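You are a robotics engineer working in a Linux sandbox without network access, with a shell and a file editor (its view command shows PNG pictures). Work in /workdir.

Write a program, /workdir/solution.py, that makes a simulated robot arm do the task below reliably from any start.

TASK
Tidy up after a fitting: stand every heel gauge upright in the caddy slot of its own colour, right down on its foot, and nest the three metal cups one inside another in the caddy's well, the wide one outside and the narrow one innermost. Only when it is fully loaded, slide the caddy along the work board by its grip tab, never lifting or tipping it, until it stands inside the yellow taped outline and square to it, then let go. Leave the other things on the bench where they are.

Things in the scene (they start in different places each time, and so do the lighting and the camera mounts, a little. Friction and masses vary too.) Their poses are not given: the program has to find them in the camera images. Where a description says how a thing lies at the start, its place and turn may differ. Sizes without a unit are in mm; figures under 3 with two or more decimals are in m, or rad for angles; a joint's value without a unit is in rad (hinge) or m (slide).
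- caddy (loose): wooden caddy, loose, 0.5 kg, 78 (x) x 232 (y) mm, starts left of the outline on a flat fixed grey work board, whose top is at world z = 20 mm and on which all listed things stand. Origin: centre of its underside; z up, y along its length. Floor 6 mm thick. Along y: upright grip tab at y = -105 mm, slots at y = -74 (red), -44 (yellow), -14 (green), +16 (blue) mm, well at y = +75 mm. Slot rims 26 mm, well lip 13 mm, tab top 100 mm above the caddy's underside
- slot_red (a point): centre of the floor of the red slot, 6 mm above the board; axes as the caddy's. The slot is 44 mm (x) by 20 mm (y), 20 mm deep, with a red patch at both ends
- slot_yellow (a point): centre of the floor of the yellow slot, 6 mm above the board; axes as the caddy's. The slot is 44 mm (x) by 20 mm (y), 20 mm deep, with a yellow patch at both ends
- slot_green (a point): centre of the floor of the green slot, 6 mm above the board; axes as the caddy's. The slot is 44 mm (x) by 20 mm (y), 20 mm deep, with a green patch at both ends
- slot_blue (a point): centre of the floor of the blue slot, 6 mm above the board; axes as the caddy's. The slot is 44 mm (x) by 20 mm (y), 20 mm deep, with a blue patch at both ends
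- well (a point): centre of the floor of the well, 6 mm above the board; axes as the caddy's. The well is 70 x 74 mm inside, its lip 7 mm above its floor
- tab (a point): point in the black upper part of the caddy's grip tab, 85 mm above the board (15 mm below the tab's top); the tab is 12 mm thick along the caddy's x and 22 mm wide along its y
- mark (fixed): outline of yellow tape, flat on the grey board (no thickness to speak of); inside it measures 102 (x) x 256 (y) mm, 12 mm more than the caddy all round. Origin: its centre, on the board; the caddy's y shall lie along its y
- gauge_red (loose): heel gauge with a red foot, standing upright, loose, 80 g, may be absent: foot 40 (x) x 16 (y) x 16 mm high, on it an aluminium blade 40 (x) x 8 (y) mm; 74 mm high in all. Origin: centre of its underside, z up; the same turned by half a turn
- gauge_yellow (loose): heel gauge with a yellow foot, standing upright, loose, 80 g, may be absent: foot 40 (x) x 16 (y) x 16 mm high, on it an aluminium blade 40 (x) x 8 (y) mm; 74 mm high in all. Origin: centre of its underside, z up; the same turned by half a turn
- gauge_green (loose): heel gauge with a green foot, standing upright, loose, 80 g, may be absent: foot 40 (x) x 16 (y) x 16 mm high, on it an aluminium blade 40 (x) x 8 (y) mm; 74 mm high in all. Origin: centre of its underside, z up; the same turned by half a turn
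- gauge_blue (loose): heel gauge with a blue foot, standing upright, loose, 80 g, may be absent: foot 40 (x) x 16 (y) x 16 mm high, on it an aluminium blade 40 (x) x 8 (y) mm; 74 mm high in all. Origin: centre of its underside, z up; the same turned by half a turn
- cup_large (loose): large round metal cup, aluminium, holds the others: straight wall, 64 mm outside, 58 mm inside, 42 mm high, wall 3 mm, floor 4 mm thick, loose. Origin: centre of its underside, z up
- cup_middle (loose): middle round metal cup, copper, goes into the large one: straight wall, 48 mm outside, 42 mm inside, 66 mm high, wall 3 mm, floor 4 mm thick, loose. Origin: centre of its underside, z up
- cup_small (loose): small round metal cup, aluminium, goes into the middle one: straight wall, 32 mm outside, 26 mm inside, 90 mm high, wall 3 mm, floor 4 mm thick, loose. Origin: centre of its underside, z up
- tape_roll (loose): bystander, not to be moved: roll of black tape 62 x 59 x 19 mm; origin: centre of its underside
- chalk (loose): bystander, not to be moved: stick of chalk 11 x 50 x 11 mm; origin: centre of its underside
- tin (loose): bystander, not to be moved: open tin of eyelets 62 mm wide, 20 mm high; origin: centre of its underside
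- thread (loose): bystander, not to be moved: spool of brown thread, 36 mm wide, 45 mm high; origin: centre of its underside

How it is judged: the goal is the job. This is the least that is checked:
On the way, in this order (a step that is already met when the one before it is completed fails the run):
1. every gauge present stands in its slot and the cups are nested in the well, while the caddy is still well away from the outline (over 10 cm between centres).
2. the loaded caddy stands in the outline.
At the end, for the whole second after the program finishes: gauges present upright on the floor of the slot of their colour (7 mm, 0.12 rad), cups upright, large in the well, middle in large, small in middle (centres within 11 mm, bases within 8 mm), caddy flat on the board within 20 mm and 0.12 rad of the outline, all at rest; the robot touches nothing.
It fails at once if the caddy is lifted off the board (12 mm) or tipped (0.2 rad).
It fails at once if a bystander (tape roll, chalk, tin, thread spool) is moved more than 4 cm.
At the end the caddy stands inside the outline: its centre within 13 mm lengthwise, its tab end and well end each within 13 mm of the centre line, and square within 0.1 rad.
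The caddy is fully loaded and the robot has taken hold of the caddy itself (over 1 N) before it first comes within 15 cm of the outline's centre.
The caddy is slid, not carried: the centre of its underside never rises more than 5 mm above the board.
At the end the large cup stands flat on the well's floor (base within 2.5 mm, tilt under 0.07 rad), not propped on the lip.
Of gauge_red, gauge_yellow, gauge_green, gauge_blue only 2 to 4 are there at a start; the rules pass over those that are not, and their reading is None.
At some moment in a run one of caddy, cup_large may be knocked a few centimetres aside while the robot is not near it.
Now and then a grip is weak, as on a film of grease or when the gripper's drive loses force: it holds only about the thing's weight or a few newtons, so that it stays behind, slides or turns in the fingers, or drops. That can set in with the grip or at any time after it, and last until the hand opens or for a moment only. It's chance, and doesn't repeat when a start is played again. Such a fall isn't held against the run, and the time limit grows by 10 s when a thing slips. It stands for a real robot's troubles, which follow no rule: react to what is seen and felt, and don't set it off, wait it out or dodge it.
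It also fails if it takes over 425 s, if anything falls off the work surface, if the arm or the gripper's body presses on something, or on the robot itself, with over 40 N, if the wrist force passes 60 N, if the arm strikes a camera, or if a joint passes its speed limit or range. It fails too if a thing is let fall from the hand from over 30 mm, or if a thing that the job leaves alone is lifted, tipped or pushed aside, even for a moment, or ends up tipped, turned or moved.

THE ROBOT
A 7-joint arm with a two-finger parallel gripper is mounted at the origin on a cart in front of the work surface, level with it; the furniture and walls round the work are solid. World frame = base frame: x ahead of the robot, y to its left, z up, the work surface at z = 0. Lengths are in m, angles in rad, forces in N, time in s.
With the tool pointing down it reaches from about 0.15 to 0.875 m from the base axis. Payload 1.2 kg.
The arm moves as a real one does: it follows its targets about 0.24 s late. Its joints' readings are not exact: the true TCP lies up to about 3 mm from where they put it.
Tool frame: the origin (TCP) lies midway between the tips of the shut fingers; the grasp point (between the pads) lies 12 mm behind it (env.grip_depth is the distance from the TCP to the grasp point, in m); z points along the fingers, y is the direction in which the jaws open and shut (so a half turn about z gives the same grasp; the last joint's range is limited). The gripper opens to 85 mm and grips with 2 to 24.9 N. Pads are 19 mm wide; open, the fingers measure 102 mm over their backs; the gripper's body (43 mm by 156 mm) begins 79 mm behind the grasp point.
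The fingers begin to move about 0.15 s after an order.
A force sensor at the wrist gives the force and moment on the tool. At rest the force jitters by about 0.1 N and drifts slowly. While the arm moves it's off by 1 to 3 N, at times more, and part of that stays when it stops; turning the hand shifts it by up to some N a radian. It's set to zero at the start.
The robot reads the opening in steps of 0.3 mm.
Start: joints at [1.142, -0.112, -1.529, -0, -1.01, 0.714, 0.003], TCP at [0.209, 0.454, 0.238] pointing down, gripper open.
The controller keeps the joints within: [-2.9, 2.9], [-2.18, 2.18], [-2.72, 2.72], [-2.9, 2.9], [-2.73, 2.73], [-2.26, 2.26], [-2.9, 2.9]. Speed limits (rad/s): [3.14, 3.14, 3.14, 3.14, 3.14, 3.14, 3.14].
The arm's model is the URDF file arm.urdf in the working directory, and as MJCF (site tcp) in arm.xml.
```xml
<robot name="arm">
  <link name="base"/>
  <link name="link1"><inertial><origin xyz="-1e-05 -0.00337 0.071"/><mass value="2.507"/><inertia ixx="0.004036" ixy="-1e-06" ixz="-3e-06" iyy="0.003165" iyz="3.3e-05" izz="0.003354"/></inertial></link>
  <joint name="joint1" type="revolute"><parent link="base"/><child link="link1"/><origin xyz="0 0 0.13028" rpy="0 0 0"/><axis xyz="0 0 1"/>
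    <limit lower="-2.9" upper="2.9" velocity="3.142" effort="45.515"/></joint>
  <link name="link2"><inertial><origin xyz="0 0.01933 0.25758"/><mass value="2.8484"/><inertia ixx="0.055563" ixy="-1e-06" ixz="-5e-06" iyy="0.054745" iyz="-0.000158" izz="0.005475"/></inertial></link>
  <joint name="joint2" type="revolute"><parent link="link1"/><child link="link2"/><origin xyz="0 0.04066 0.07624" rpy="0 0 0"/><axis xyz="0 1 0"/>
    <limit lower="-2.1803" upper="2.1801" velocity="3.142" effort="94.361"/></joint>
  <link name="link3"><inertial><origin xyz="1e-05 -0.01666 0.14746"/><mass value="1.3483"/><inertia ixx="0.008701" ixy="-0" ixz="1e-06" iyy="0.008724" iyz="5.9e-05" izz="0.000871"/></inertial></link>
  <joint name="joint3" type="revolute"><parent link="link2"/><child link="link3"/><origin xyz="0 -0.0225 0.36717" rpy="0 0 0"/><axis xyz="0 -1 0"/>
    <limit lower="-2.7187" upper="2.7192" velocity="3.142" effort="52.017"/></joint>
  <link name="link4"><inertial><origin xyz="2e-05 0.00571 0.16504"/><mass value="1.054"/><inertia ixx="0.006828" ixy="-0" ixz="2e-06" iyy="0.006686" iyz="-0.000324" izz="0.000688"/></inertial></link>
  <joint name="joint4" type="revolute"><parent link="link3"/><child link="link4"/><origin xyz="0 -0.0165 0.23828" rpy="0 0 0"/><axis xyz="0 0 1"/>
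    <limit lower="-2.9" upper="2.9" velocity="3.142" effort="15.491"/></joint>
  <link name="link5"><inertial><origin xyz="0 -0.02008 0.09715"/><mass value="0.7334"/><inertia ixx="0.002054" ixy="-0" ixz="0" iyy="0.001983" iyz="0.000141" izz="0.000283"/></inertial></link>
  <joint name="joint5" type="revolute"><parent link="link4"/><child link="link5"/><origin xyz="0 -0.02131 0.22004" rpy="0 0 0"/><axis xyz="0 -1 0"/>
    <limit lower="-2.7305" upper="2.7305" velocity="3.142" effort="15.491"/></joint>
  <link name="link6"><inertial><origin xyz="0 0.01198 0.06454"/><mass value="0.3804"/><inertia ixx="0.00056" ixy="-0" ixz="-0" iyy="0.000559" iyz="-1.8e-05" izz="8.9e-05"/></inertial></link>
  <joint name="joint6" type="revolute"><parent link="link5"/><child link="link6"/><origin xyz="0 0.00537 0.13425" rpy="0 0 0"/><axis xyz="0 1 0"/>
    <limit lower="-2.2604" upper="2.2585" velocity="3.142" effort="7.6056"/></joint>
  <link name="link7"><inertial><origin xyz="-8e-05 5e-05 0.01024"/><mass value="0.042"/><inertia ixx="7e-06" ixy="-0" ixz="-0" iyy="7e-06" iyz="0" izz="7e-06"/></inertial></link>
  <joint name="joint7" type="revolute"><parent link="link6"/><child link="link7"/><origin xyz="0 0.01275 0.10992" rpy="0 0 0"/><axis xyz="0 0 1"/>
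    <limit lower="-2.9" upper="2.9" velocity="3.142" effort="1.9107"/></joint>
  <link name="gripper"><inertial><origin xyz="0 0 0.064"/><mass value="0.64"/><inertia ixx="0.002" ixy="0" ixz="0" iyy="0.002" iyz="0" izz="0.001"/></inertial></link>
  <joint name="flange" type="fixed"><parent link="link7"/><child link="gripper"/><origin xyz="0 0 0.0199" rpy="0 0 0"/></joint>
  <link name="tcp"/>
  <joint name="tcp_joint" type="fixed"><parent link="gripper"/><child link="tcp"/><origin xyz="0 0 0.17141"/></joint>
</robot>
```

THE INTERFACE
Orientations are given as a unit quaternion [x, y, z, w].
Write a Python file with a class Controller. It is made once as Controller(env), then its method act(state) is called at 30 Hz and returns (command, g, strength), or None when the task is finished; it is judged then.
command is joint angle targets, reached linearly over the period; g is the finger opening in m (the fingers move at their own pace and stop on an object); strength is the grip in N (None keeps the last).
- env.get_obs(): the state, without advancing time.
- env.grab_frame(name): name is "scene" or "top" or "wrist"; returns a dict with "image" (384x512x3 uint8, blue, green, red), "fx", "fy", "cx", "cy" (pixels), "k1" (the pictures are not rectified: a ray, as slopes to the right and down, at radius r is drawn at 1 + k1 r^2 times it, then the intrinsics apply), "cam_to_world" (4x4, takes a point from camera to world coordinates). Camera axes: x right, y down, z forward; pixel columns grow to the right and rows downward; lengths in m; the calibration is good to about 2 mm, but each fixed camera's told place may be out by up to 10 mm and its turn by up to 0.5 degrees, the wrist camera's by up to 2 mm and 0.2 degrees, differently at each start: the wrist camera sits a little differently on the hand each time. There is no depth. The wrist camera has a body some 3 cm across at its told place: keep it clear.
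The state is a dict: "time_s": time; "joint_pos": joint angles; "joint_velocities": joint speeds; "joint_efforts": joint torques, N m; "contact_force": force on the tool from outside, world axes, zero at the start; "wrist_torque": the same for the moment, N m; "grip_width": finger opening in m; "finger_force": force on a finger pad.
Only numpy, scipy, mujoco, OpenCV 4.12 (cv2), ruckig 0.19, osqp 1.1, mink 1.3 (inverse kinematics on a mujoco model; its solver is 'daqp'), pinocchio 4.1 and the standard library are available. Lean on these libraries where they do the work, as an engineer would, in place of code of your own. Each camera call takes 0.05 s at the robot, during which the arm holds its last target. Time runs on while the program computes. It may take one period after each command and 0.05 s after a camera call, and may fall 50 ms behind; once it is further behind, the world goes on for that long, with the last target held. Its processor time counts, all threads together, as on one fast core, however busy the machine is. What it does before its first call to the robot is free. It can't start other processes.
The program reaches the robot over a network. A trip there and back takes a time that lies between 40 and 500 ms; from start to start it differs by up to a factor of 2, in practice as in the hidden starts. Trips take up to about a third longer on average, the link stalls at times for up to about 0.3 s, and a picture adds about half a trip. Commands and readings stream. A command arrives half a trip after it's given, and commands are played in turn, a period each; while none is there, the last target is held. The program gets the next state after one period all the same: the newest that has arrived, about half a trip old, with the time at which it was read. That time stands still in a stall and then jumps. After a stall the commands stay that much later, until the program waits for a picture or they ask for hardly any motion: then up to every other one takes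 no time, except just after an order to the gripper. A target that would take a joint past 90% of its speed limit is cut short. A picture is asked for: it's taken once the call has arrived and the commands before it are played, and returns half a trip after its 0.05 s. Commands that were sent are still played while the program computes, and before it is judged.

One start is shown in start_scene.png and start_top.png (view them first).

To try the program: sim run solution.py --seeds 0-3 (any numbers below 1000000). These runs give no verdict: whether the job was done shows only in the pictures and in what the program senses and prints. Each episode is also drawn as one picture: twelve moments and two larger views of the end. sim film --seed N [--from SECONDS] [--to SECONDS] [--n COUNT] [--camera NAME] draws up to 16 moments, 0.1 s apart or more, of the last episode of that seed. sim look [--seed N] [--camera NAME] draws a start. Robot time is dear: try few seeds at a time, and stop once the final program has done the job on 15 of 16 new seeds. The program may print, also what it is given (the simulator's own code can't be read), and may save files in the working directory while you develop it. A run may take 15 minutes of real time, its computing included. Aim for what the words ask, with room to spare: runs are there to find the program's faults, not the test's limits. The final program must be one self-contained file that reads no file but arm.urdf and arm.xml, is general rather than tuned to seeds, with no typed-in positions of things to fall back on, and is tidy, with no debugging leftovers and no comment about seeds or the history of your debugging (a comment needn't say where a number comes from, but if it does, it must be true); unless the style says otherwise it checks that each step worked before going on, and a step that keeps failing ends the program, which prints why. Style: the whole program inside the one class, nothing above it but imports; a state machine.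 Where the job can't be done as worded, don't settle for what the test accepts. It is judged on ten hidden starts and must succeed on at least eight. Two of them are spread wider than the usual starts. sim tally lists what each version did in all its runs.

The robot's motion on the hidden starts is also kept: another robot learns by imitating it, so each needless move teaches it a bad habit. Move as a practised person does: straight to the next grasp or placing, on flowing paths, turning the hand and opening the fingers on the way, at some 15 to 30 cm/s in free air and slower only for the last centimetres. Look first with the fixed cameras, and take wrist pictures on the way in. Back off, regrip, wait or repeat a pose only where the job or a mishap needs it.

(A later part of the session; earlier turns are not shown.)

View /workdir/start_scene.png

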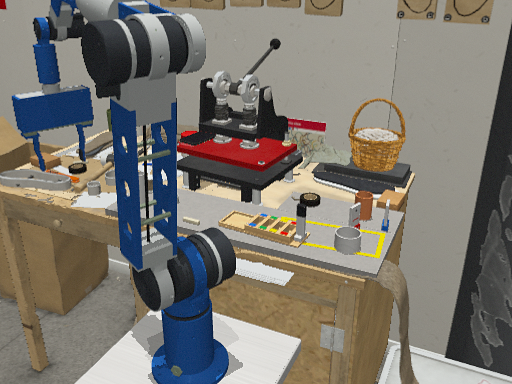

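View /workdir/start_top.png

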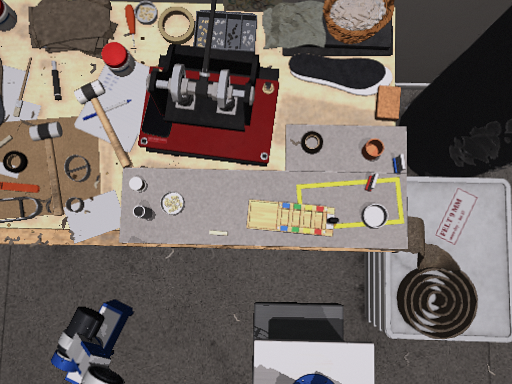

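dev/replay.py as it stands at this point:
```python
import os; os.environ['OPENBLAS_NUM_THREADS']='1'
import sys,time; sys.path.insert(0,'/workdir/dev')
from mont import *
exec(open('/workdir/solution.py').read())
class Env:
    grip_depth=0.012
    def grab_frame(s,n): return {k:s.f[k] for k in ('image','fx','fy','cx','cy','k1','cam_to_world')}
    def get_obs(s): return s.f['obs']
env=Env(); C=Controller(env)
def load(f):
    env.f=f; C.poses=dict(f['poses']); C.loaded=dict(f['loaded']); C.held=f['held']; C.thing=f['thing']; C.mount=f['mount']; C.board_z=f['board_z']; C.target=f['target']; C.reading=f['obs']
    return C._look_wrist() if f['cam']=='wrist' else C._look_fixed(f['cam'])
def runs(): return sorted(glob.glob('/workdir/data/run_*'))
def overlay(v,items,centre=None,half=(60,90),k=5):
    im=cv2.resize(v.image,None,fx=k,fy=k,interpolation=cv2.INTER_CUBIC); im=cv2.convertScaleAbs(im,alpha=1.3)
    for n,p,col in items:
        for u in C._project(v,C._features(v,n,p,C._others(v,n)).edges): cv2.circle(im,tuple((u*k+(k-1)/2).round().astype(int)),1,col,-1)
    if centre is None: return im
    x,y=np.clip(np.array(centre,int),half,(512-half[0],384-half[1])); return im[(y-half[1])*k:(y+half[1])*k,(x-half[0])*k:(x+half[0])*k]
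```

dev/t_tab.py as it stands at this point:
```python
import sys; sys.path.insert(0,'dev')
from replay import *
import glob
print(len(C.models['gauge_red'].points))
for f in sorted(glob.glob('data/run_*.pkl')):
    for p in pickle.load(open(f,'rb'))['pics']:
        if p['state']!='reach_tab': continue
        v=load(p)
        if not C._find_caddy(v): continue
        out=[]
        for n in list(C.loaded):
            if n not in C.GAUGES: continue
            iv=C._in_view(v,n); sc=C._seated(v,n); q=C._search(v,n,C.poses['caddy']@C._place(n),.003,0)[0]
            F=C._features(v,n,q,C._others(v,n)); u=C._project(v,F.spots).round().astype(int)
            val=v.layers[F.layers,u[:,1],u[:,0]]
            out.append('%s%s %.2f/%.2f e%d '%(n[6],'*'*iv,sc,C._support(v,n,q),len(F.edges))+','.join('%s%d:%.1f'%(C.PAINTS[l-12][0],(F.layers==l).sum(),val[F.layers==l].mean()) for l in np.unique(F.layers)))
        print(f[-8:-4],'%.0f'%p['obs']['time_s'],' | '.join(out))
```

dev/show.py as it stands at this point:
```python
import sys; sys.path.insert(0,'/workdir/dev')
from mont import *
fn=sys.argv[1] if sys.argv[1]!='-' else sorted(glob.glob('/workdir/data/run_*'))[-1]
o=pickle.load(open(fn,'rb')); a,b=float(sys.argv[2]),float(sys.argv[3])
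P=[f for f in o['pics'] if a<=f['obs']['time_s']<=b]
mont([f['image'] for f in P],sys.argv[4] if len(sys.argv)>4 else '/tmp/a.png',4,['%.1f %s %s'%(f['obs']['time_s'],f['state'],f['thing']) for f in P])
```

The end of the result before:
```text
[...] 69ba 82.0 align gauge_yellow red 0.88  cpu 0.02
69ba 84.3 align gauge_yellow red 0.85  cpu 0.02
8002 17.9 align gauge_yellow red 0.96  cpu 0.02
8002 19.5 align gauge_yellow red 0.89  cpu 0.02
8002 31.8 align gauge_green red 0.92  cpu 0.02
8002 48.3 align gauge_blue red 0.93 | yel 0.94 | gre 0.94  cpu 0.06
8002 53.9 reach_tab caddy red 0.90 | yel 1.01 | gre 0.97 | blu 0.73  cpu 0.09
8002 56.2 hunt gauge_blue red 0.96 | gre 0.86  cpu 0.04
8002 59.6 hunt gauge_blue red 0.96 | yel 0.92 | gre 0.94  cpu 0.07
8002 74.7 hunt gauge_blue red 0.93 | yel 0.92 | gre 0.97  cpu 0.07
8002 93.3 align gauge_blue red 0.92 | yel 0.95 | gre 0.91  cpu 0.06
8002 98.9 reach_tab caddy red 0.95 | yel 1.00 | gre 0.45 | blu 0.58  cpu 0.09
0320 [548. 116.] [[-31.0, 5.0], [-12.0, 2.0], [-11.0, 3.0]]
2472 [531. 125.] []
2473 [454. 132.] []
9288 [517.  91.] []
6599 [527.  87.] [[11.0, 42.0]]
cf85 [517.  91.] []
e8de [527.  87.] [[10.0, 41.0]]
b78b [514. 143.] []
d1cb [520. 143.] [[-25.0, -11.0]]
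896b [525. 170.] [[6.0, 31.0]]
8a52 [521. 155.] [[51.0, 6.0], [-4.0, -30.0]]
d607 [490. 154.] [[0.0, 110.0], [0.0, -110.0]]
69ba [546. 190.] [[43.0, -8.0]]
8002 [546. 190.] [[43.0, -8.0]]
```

```bash
cd /workdir && time sim look --seed 300 --camera top; sim look --seed 300 --camera scene; ls -t pics | head -3; python -c "
import cv2,glob,os
for f in sorted(glob.glob('pics/*'),key=os.path.getmtime)[-2:]: print(f,cv2.imread(f).shape)
import pickle,numpy as np
for f in sorted(glob.glob('data/s_*.pkl'))[:5]:
    o=pickle.load(open(f,'rb')); print([(o[c]['fx'],o[c]['cx'],o[c]['k1'],o[c]['cam_to_world'][:3,3].round(3)) for c in('top','scene')])
"; ls dev
```

```text
picture: /workdir/pics/look_54.png
picture: /workdir/pics/look_55.png
look_55.png
look_54.png
film_30_10.png
pics/look_54.png (384, 512, 3)
pics/look_55.png (384, 512, 3)
[(513.9177168702413, 261.7652051075362, 0.03932709414635242, array([0.439, 0.154, 1.409])), (514.1009990791846, 252.52049840865726, 0.007345492421064083, array([-0.589, -0.444,  0.658]))]
[(513.9177168702413, 261.7652051075362, 0.03932709414635242, array([0.434, 0.145, 1.401])), (514.1009990791846, 252.52049840865726, 0.007345492421064083, array([-0.571, -0.425,  0.657]))]
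[(513.9177168702413, 261.7652051075362, 0.03932709414635242, array([0.425, 0.136, 1.432])), (514.1009990791846, 252.52049840865726, 0.007345492421064083, array([-0.603, -0.42 ,  0.656]))]
[(513.9177168702413, 261.7652051075362, 0.03932709414635242, array([0.411, 0.14 , 1.401])), (514.1009990791846, 252.52049840865726, 0.007345492421064083, array([-0.603, -0.42 ,  0.676]))]
[(513.9177168702413, 261.7652051075362, 0.03932709414635242, array([0.412, 0.141, 1.401])), (514.1009990791846, 252.52049840865726, 0.007345492421064083, array([-0.585, -0.426,  0.654]))]
base.py
c1.py
c2.py
c3.py
c4.py
drop.py
ed.py
fake.py
go.sh
low.py
mk_test.py
mont.py
notes.py
part_head.py
part_model.py
part_states.py
plot.py
press.py
press2.py
probe0.py
probe1.py
probe2.py
replay.py
run.py
show.py
stats.py
t_ba.py
t_duck.py
t_g.py
t_lean.py
t_nom.py
t_plan.py
t_reg.py
t_seated.py
t_survey.py
t_tab.py
t_w.py
tabslip.py
tip.py
trace.py
u.py
v1.py
v2.py
weak.py
wrap.py

real	0m2.253s
user	0m0.025s
sys	0m0.007s
```

```bash
cd /workdir && mkdir -p looks && for s in $(seq 300 339); do for c in top scene; do f=$(sim look --seed $s --camera $c | awk '{print $2}'); cp $f looks/${c}_$s.png; done; done; cat > dev/t_looks.py <<'E'
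import sys; sys.path.insert(0,'dev')
from replay import *
import glob
K=[pickle.load(open(f,'rb')) for f in sorted(glob.glob('data/s_*.pkl'))]
def view(c,im):
    base=C._prepare(dict(K[0][c],image=im)); best=None
    for o in K:
        v=SimpleNamespace(**vars(base)); v.cam_to_world=o[c]['cam_to_world']; v.eye=v.cam_to_world[:3,3]; v.from_world=np.linalg.inv(v.cam_to_world)
        C._register(v); C._register(v); s=C._support(v,'board',np.eye(4),0)
        if best is None or s>best[0]: best=s,v
    return best
rows=[]
for s in range(int(sys.argv[1]),int(sys.argv[2])):
    C.poses={'press':C.poses['press']}; C.board_z=.02; C.loaded={}
    (a,top),(b,scene)=[view(c,cv2.imread(f'looks/{c}_{s}.png')) for c in('top','scene')]
    sc={}; oc=C._candidates; osr=C._search; cand={}
    def cd(v,n,st,k):
        r=oc(v,n,st,k); cand[n]=r; return r
    C._candidates=cd; C._find_all(top,scene); del C._candidates
    out=[]
    for n,r in cand.items():
        if n in C.GAUGES:
            P=dict(C.poses); [C.poses.pop(g,None) for g in C.GAUGES]
            x=sorted((max(q,(q+C._search(scene,n,p,.008,.1)[1])/2) for p,q in r),reverse=True); C.poses=P
            out.append('%s%s %.2f/%.2f'%(n[6],'*' if n in C.poses else ' ',x[0],x[1]))
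        else: out.append('%s %.2f'%(n.replace('cup_','')[:3],r[0][1]))
    print(s,'%.2f %.2f'%(a,b),' '.join(out),(C.poses['caddy'][:2,3]*1e3).round(),flush=True)
    im=overlay(top,[(n,p,(255,0,255)) for n,p in C.poses.items() if n!='press'],None,k=3); cv2.imwrite(f'looks/o_{s}.png',im[330:800,270:1220])
E
for a in 300 310 320 330; do python dev/t_looks.py $a $((a+10)) > /tmp/l$a.txt & done; wait; cat /tmp/l3?0.txt
```

```text
300 0.85 0.62 cad 0.65 mar 0.76 tap 0.53 mid 0.74 thr 0.74 lar 0.61 tin 0.69 sma 0.58 r  0.26/0.25 y  0.35/0.31 g* 0.58/0.49 b* 0.56/0.47 cha 0.70 [530.  87.]
301 0.75 0.61 cad 0.73 mar 0.82 tap 0.70 mid 0.74 thr 0.78 lar 0.71 tin 0.68 sma 0.57 r  0.43/0.26 y* 0.56/0.52 g  0.26/0.26 b* 0.60/0.32 cha 0.79 [461.  40.]
302 0.75 0.58 cad 0.67 mar 0.79 tap 0.67 mid 0.60 thr 0.71 lar 0.59 tin 0.70 sma 0.58 r* 0.65/0.44 y* 0.50/0.46 g* 0.60/0.49 b* 0.63/0.28 cha 0.44 [531. 169.]
303 0.76 0.56 cad 0.64 mar 0.74 tap 0.69 mid 0.69 thr 0.82 lar 0.72 tin 0.72 sma 0.67 r* 0.59/0.49 y* 0.60/0.38 g* 0.62/0.43 b* 0.61/0.51 cha 0.54 [473. 100.]
304 0.79 0.54 cad 0.67 mar 0.93 tap 0.62 mid 0.72 thr 0.79 lar 0.69 tin 0.72 sma 0.57 r* 0.53/0.40 y* 0.54/0.40 g  0.25/0.24 b  0.33/0.26 cha 0.72 [542. 216.]
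305 0.76 0.59 cad 0.65 mar 0.86 tap 0.67 mid 0.74 thr 0.75 lar 0.75 tin 0.66 sma 0.60 r* 0.63/0.61 y* 0.61/0.58 g  0.27/0.26 b* 0.63/0.38 cha 0.53 [473. 101.]
306 0.77 0.59 cad 0.73 mar 0.61 tap 0.66 mid 0.73 thr 0.72 lar 0.73 tin 0.70 sma 0.54 r* 0.58/0.32 y  0.36/0.33 g* 0.56/0.28 b  0.25/0.24 cha 0.72 [453.  58.]
307 0.78 0.55 cad 0.67 mar 0.84 tap 0.61 mid 0.77 thr 0.59 lar 0.67 tin 0.69 sma 0.66 r* 0.59/0.33 y* 0.58/0.54 g* 0.55/0.52 b  0.26/0.25 cha 0.69 [544. 186.]
308 0.75 0.54 cad 0.71 mar 0.83 tap 0.71 mid 0.77 thr 0.73 lar 0.71 tin 0.68 sma 0.68 r* 0.63/0.56 y* 0.52/0.34 g  0.27/0.25 b* 0.62/0.36 cha 0.67 [482. 186.]
309 0.77 0.56 cad 0.65 mar 0.78 tap 0.66 mid 0.71 thr 0.78 lar 0.73 tin 0.71 sma 0.60 r* 0.62/0.54 y* 0.57/0.48 g* 0.61/0.30 b* 0.63/0.53 cha 0.74 [525. 111.]
310 0.72 0.59 cad 0.65 mar 0.82 tap 0.72 mid 0.72 thr 0.76 lar 0.67 tin 0.59 sma 0.58 r  0.27/0.24 y* 0.56/0.48 g* 0.58/0.55 b* 0.63/0.42 cha 0.71 [509. 236.]
311 0.77 0.60 cad 0.69 mar 0.84 tap 0.67 mid 0.74 thr 0.78 lar 0.67 tin 0.69 sma 0.64 r  0.26/0.26 y* 0.53/0.42 g* 0.61/0.40 b* 0.60/0.32 cha 0.70 [511. 221.]
312 0.82 0.60 cad 0.62 mar 0.78 tap 0.71 mid 0.71 thr 0.77 lar 0.68 tin 0.66 sma 0.61 r* 0.60/0.58 y* 0.62/0.60 g* 0.66/0.40 b* 0.64/0.35 cha 0.63 [477.  74.]
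313 0.74 0.60 cad 0.67 mar 0.80 tap 0.73 mid 0.72 thr 0.78 lar 0.76 tin 0.64 sma 0.66 r* 0.65/0.60 y  0.32/0.31 g* 0.53/0.28 b* 0.59/0.52 cha 0.63 [464.  93.]
314 0.76 0.55 cad 0.68 mar 0.82 tap 0.64 mid 0.78 thr 0.74 lar 0.66 tin 0.71 sma 0.61 r* 0.50/0.37 y  0.28/0.28 g* 0.62/0.53 b  0.27/0.25 cha 0.69 [550.  87.]
315 0.75 0.60 cad 0.68 mar 0.75 tap 0.65 mid 0.58 thr 0.76 lar 0.70 tin 0.69 sma 0.58 r  0.25/0.23 y* 0.47/0.28 g  0.25/0.23 b* 0.57/0.49 cha 0.81 [533. 161.]
316 0.74 0.52 cad 0.68 mar 0.75 tap 0.65 mid 0.72 thr 0.76 lar 0.74 tin 0.64 sma 0.65 r* 0.61/0.48 y* 0.57/0.40 g* 0.60/0.54 b  0.28/0.27 cha 0.56 [495. 211.]
317 0.76 0.56 cad 0.49 mar 0.86 tap 0.50 mid 0.70 thr 0.78 lar 0.66 tin 0.71 sma 0.66 r  0.27/0.26 y* 0.54/0.37 g* 0.60/0.47 b* 0.63/0.35 cha 0.65 [477.  76.]
318 0.76 0.58 cad 0.47 mar 0.82 tap 0.47 mid 0.54 thr 0.54 lar 0.53 tin 0.63 sma 0.57 r  0.50/0.25 y* 0.51/0.36 g* 0.61/0.33 b* 0.60/0.32 cha 0.40 [521. 184.]
319 0.84 0.59 cad 0.63 mar 0.73 tap 0.70 mid 0.72 thr 0.76 lar 0.70 tin 0.70 sma 0.60 r* 0.57/0.49 y* 0.66/0.62 g* 0.55/0.51 b  0.32/0.26 cha 0.74 [474. 124.]
320 0.80 0.53 cad 0.65 mar 0.86 tap 0.70 mid 0.67 thr 0.73 lar 0.63 tin 0.70 sma 0.64 r* 0.61/0.29 y* 0.59/0.47 g* 0.53/0.46 b* 0.61/0.52 cha 0.56 [520. 187.]
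321 0.80 0.55 cad 0.63 mar 0.70 tap 0.68 mid 0.76 thr 0.73 lar 0.72 tin 0.68 sma 0.66 r* 0.58/0.27 y* 0.67/0.63 g* 0.61/0.53 b* 0.62/0.50 cha 0.66 [561. 112.]
322 0.74 0.57 cad 0.62 mar 0.81 tap 0.59 mid 0.69 thr 0.74 lar 0.69 tin 0.69 sma 0.58 r* 0.54/0.48 y* 0.49/0.44 g* 0.49/0.33 b  0.25/0.24 cha 0.67 [537. 190.]
323 0.83 0.54 cad 0.65 mar 0.76 tap 0.69 mid 0.72 thr 0.76 lar 0.65 tin 0.73 sma 0.69 r  0.49/0.26 y* 0.62/0.42 g* 0.61/0.52 b* 0.62/0.59 cha 0.74 [525. 258.]
324 0.75 0.57 cad 0.64 mar 0.87 tap 0.70 mid 0.76 thr 0.70 lar 0.62 tin 0.64 sma 0.53 r  0.27/0.25 y* 0.56/0.35 g* 0.69/0.62 b  0.27/0.25 cha 0.38 [505.  56.]
325 0.81 0.51 cad 0.72 mar 0.84 tap 0.66 mid 0.68 thr 0.75 lar 0.66 tin 0.76 sma 0.57 r* 0.56/0.48 y* 0.52/0.46 g* 0.52/0.41 b* 0.61/0.53 cha 0.73 [520. 209.]
326 0.75 0.61 cad 0.62 mar 0.88 tap 0.68 mid 0.73 thr 0.76 lar 0.76 tin 0.70 sma 0.60 r* 0.55/0.29 y  0.36/0.32 g  0.26/0.25 b* 0.62/0.32 cha 0.57 [493. 199.]
327 0.81 0.57 cad 0.67 mar 0.84 tap 0.71 mid 0.81 thr 0.75 lar 0.71 tin 0.66 sma 0.60 r* 0.53/0.32 y* 0.56/0.32 g  0.27/0.26 b* 0.61/0.58 cha 0.79 [486.  61.]
328 0.78 0.59 cad 0.72 mar 0.84 tap 0.69 mid 0.74 thr 0.75 lar 0.74 tin 0.73 sma 0.55 r  0.26/0.26 y* 0.59/0.52 g* 0.55/0.45 b* 0.60/0.55 cha 0.83 [464. 133.]
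329 0.76 0.56 cad 0.64 mar 0.91 tap 0.59 mid 0.67 thr 0.73 lar 0.71 tin 0.65 sma 0.62 r* 0.64/0.58 y* 0.54/0.49 g  0.27/0.23 b  0.27/0.23 cha 0.74 [566. 140.]
330 0.77 0.57 cad 0.68 mar 0.73 tap 0.73 mid 0.72 thr 0.76 lar 0.75 tin 0.71 sma 0.59 r* 0.59/0.57 y* 0.55/0.35 g* 0.57/0.33 b  0.26/0.26 cha 0.64 [491. 148.]
331 0.74 0.59 cad 0.67 mar 0.75 tap 0.71 mid 0.73 thr 0.74 lar 0.71 tin 0.64 sma 0.63 r* 0.59/0.44 y  0.33/0.30 g* 0.50/0.28 b* 0.59/0.52 cha 0.68 [535. 147.]
332 0.75 0.55 cad 0.69 mar 0.93 tap 0.66 mid 0.68 thr 0.78 lar 0.73 tin 0.71 sma 0.70 r  0.28/0.26 y* 0.42/0.37 g  0.26/0.26 b* 0.62/0.50 cha 0.71 [519. 185.]
333 0.81 0.58 cad 0.66 mar 0.73 tap 0.50 mid 0.77 thr 0.74 lar 0.68 tin 0.69 sma 0.72 r  0.33/0.27 y* 0.56/0.40 g  0.38/0.27 b* 0.62/0.56 cha 0.70 [500. 158.]
334 0.78 0.60 cad 0.66 mar 0.77 tap 0.57 mid 0.70 thr 0.78 lar 0.70 tin 0.63 sma 0.70 r* 0.59/0.31 y  0.37/0.32 g* 0.61/0.34 b* 0.62/0.36 cha 0.56 [482. 134.]
335 0.77 0.61 cad 0.77 mar 0.58 tap 0.65 mid 0.70 thr 0.76 lar 0.72 tin 0.68 sma 0.72 r* 0.63/0.55 y* 0.53/0.45 g* 0.63/0.44 b* 0.61/0.34 cha 0.73 [483. 130.]
336 0.74 0.59 cad 0.62 mar 0.79 tap 0.72 mid 0.73 thr 0.74 lar 0.68 tin 0.68 sma 0.61 r* 0.53/0.37 y* 0.56/0.32 g* 0.69/0.41 b* 0.66/0.57 cha 0.60 [474. 125.]
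337 0.78 0.58 cad 0.61 mar 0.67 tap 0.66 mid 0.73 thr 0.73 lar 0.73 tin 0.74 sma 0.57 r* 0.64/0.53 y* 0.52/0.45 g* 0.55/0.46 b  0.26/0.25 cha 0.74 [553. 179.]
338 0.77 0.59 cad 0.67 mar 0.85 tap 0.68 mid 0.69 thr 0.78 lar 0.65 tin 0.71 sma 0.66 r* 0.64/0.48 y* 0.56/0.55 g* 0.57/0.51 b  0.28/0.25 cha 0.66 [533. 159.]
339 0.83 0.58 cad 0.52 mar 0.90 tap 0.65 mid 0.73 thr 0.72 lar 0.61 tin 0.70 sma 0.57 r  0.27/0.26 y  0.33/0.29 g* 0.59/0.43 b* 0.66/0.58 cha 0.51 [546.  95.]
```

```bash
cd /workdir && python -c "
import cv2,numpy as np
ims=[]
for s in (301,318,323,332,315,333,334,317):
    im=cv2.imread(f'looks/o_{s}.png'); cv2.putText(im,str(s),(10,30),0,1,(255,0,255),2); ims.append(im)
cv2.imwrite('/tmp/a.png',np.vstack([np.hstack(ims[i:i+2]) for i in (0,2,4,6)]))"
```

View /tmp/a.png

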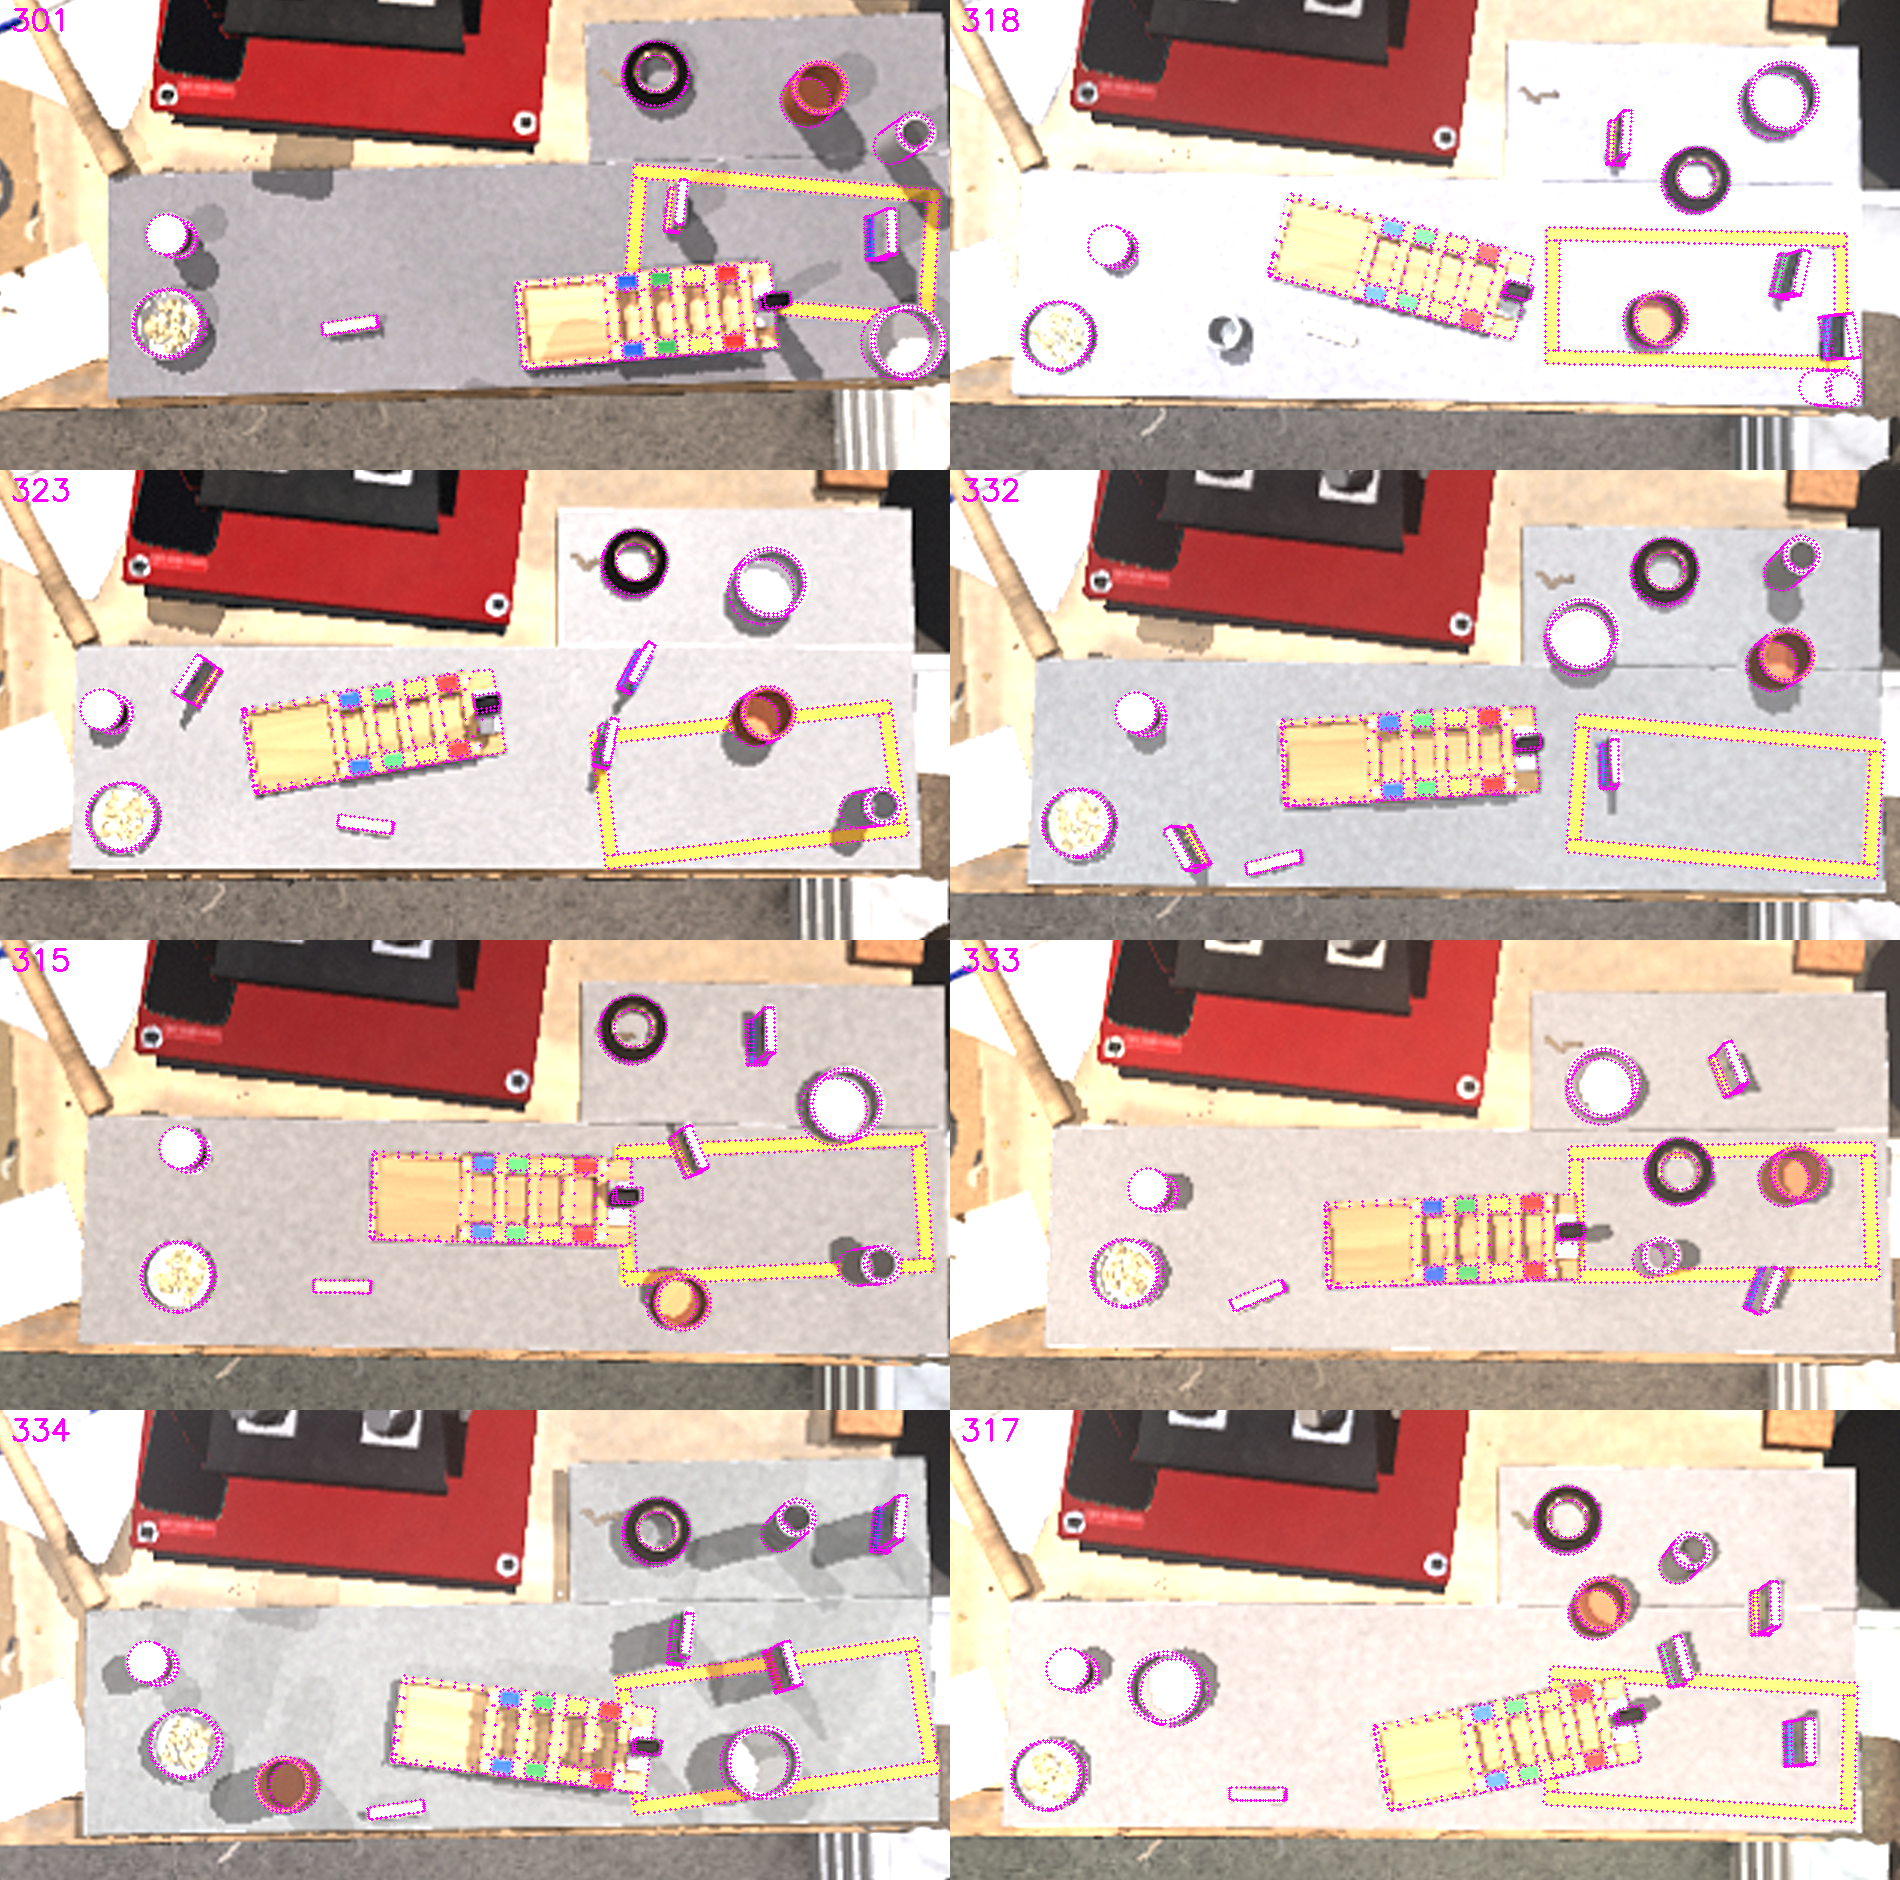

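```bash
cd /workdir && cat > dev/mk_looks.py <<'E'
# stores registered frames for the pictures drawn by sim look
import sys; sys.argv=[sys.argv[0],'0','0']+sys.argv[1:]
exec(open('dev/t_looks.py').read())
for s in range(int(sys.argv[3]),int(sys.argv[4])):
    C.poses={'press':C.poses['press']}; o={}
    for c in('top','scene'):
        im=cv2.imread(f'looks/{c}_{s}.png'); v=view(c,im)[1]; o[c]=dict(K[0][c],image=im,cam_to_world=v.cam_to_world)
    pickle.dump(o,open(f'looks/s_{s}.pkl','wb'))
E
for a in 300 310 320 330; do python dev/mk_looks.py $a $((a+10)) & done; wait; cp data/s_*.pkl looks/
cat > dev/t_block.py <<'E'
import sys; sys.path.insert(0,'dev')
from replay import *
import glob
for f in sorted(glob.glob('looks/s_*.pkl')):
    o=pickle.load(open(f,'rb')); C.poses={'press':C.poses['press']}
    V=[C._prepare(o[c]) for c in ('top','scene')]; [C._register(v) for v in V]; C._find_all(*V)
    m=C.poses['mark']; l=C._apply(np.linalg.inv(m),C._cloud('tape_roll')); g=(np.abs(l[:,:2])-(.039,.116)).max(axis=1).min()
    print(f[8:-4],'roll gap %.0f'%(g*1e3),(C.poses['tape_roll'][:2,3]*1e3).round(),'mark',(m[:2,3]*1e3).round(),'%.2f'%C._yaw(m),'caddy',(C.poses['caddy'][:2,3]*1e3).round(),'%.2f'%C._yaw(C.poses['caddy']),'bright',np.median(V[0].image[200:260,100:400]))
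E
python dev/t_block.py; python -c "
import cv2,numpy as np
ims=[cv2.resize(cv2.imread(f'looks/{c}_{s}.png')[a:a+170,b:b+330],None,fx=3,fy=3,interpolation=cv2.INTER_CUBIC) for s in (318,333,332) for c,a,b in(('top',100,90),('scene',120,130))]
cv2.imwrite('/tmp/a.png',np.vstack([np.hstack(ims[i:i+2]) for i in (0,2,4)]))"
```

View /tmp/a.png

```text
0 roll gap 74 [657.  13.] mark [519. -82.] 0.06 caddy [548. 113.] -0.07 bright 168.0
1 roll gap 113 [672.  32.] mark [487. -96.] -0.03 caddy [490. 154.] 0.18 bright 142.0
10 roll gap 115 [675.  17.] mark [ 500. -103.] 0.08 caddy [546. 190.] -0.07 bright 179.0
11 roll gap 106 [662.   9.] mark [479. -81.] -0.09 caddy [535. 147.] -0.11 bright 166.0
14 roll gap 119 [693.  28.] mark [511. -93.] 0.05 caddy [505. 100.] 0.17 bright 175.0
18 roll gap 96 [690.  24.] mark [527. -92.] 0.02 caddy [489. 105.] -0.11 bright 147.0
19 roll gap 127 [683.  35.] mark [488. -88.] 0.01 caddy [482.  31.] -0.27 bright 159.0
2 roll gap 96 [684.  32.] mark [505. -87.] -0.11 caddy [536. 146.] -0.03 bright 162.0
20 roll gap 120 [683. -75.] mark [ 496. -107.] 0.12 caddy [482. 131.] 0.01 bright 143.0
23 roll gap 57 [638. -30.] mark [508. -84.] -0.07 caddy [494. 174.] -0.18 bright 118.0
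300 roll gap 69 [648.  31.] mark [515. -83.] 0.05 caddy [530.  87.] -0.15 bright 174.0
301 roll gap 77 [681.  24.] mark [522. -86.] -0.11 caddy [461.  40.] 0.06 bright 139.0
302 roll gap 145 [688.  26.] mark [ 480. -100.] 0.05 caddy [530. 169.] 0.05 bright 195.0
303 roll gap 74 [650.  37.] mark [ 519. -105.] 0.08 caddy [473. 100.] -0.14 bright 188.0
304 roll gap 109 [675.  29.] mark [482. -86.] -0.12 caddy [542. 216.] 0.09 bright 147.0
305 roll gap 145 [687.  36.] mark [473. -91.] 0.00 caddy [473. 101.] 0.05 bright 188.0
306 roll gap 79 [690.  35.] mark [528. -82.] -0.12 caddy [453.  58.] 0.02 bright 156.0
307 roll gap 136 [680.   4.] mark [ 483. -103.] 0.08 caddy [544. 186.] 0.09 bright 175.0
308 roll gap 129 [674.  34.] mark [ 484. -107.] 0.06 caddy [482. 186.] 0.01 bright 158.0
309 roll gap 102 [660.  11.] mark [484. -90.] -0.05 caddy [526. 110.] -0.06 bright 179.0
310 roll gap 121 [673. -57.] mark [ 484. -100.] 0.04 caddy [509. 236.] 0.13 bright 154.0
311 roll gap 113 [670.  21.] mark [477. -84.] -0.10 caddy [511. 220.] 0.15 bright 138.0
312 roll gap 119 [687.  40.] mark [ 502. -101.] 0.02 caddy [477.  74.] -0.25 bright 184.0
313 roll gap 95 [666.   6.] mark [ 506. -100.] 0.04 caddy [464.  93.] -0.06 bright 170.0
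314 roll gap 135 [688.  31.] mark [ 477. -102.] -0.05 caddy [552.  88.] 0.01 bright 177.0
315 roll gap 97 [688.  43.] mark [529. -87.] 0.06 caddy [533. 159.] -0.01 bright 157.0
316 roll gap 26 [572. -75.] mark [478. -85.] 0.09 caddy [495. 211.] 0.07 bright 163.0
317 roll gap 128 [681.  21.] mark [ 478. -100.] -0.05 caddy [477.  76.] 0.21 bright 187.0
318 roll gap 40 [605. -87.] mark [497. -90.] -0.00 caddy [521. 184.] -0.24 bright 197.0
319 roll gap 119 [674.  36.] mark [ 491. -100.] 0.04 caddy [473. 119.] -0.09 bright 171.0
320 roll gap 106 [657.  13.] mark [ 490. -101.] 0.07 caddy [520. 187.] 0.06 bright 195.0
321 roll gap 95 [676.  31.] mark [502. -83.] -0.08 caddy [560. 112.] 0.09 bright 165.0
322 roll gap 117 [690.  43.] mark [ 504. -102.] -0.00 caddy [537. 190.] -0.01 bright 160.0
323 roll gap 144 [680.  18.] mark [477. -87.] 0.11 caddy [525. 258.] 0.16 bright 178.0
324 roll gap 109 [674.  25.] mark [503. -84.] 0.07 caddy [505.  56.] -0.11 bright 199.0
325 roll gap 138 [692.  41.] mark [ 481. -104.] -0.03 caddy [520. 209.] 0.05 bright 163.0
326 roll gap 128 [691.  26.] mark [495. -90.] 0.01 caddy [493. 199.] 0.36 bright 167.0
327 roll gap 34 [594.  75.] mark [ 516. -106.] 0.04 caddy [486.  61.] -0.15 bright 150.0
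328 roll gap 113 [688.  40.] mark [518. -88.] 0.10 caddy [464. 133.] -0.02 bright 154.0
329 roll gap 136 [690.  38.] mark [497. -86.] 0.11 caddy [566. 141.] 0.17 bright 166.0
330 roll gap 87 [689.  35.] mark [ 521. -102.] -0.08 caddy [491. 148.] -0.11 bright 183.0
331 roll gap 83 [671. -73.] mark [520. -95.] 0.05 caddy [535. 147.] -0.17 bright 159.0
332 roll gap 130 [689. -46.] mark [ 486. -102.] -0.07 caddy [519. 185.] 0.07 bright 167.0
333 roll gap -32 [563. -50.] mark [527. -91.] 0.02 caddy [499. 158.] 0.04 bright 172.0
334 roll gap 121 [666.  10.] mark [488. -97.] 0.12 caddy [482. 134.] -0.14 bright 167.0
335 roll gap 81 [678.  -9.] mark [526. -99.] -0.02 caddy [483. 130.] -0.05 bright 132.0
336 roll gap 77 [654.  15.] mark [494. -95.] -0.11 caddy [474. 125.] -0.07 bright 189.0
337 roll gap 109 [674.  30.] mark [506. -90.] 0.09 caddy [553. 179.] 0.11 bright 145.0
338 roll gap 89 [691.   4.] mark [ 521. -103.] -0.11 caddy [533. 159.] 0.09 bright 170.0
339 roll gap 38 [587. -83.] mark [480. -93.] 0.01 caddy [546.  95.] 0.14 bright 178.0
5 roll gap 133 [689.  27.] mark [472. -98.] -0.11 caddy [517.  89.] -0.17 bright 190.0
6 roll gap 78 [680.  33.] mark [528. -89.] -0.04 caddy [527.  87.] -0.11 bright 169.0
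8 roll gap 74 [669.  32.] mark [522. -97.] -0.03 caddy [515. 142.] 0.12 bright 201.0
```

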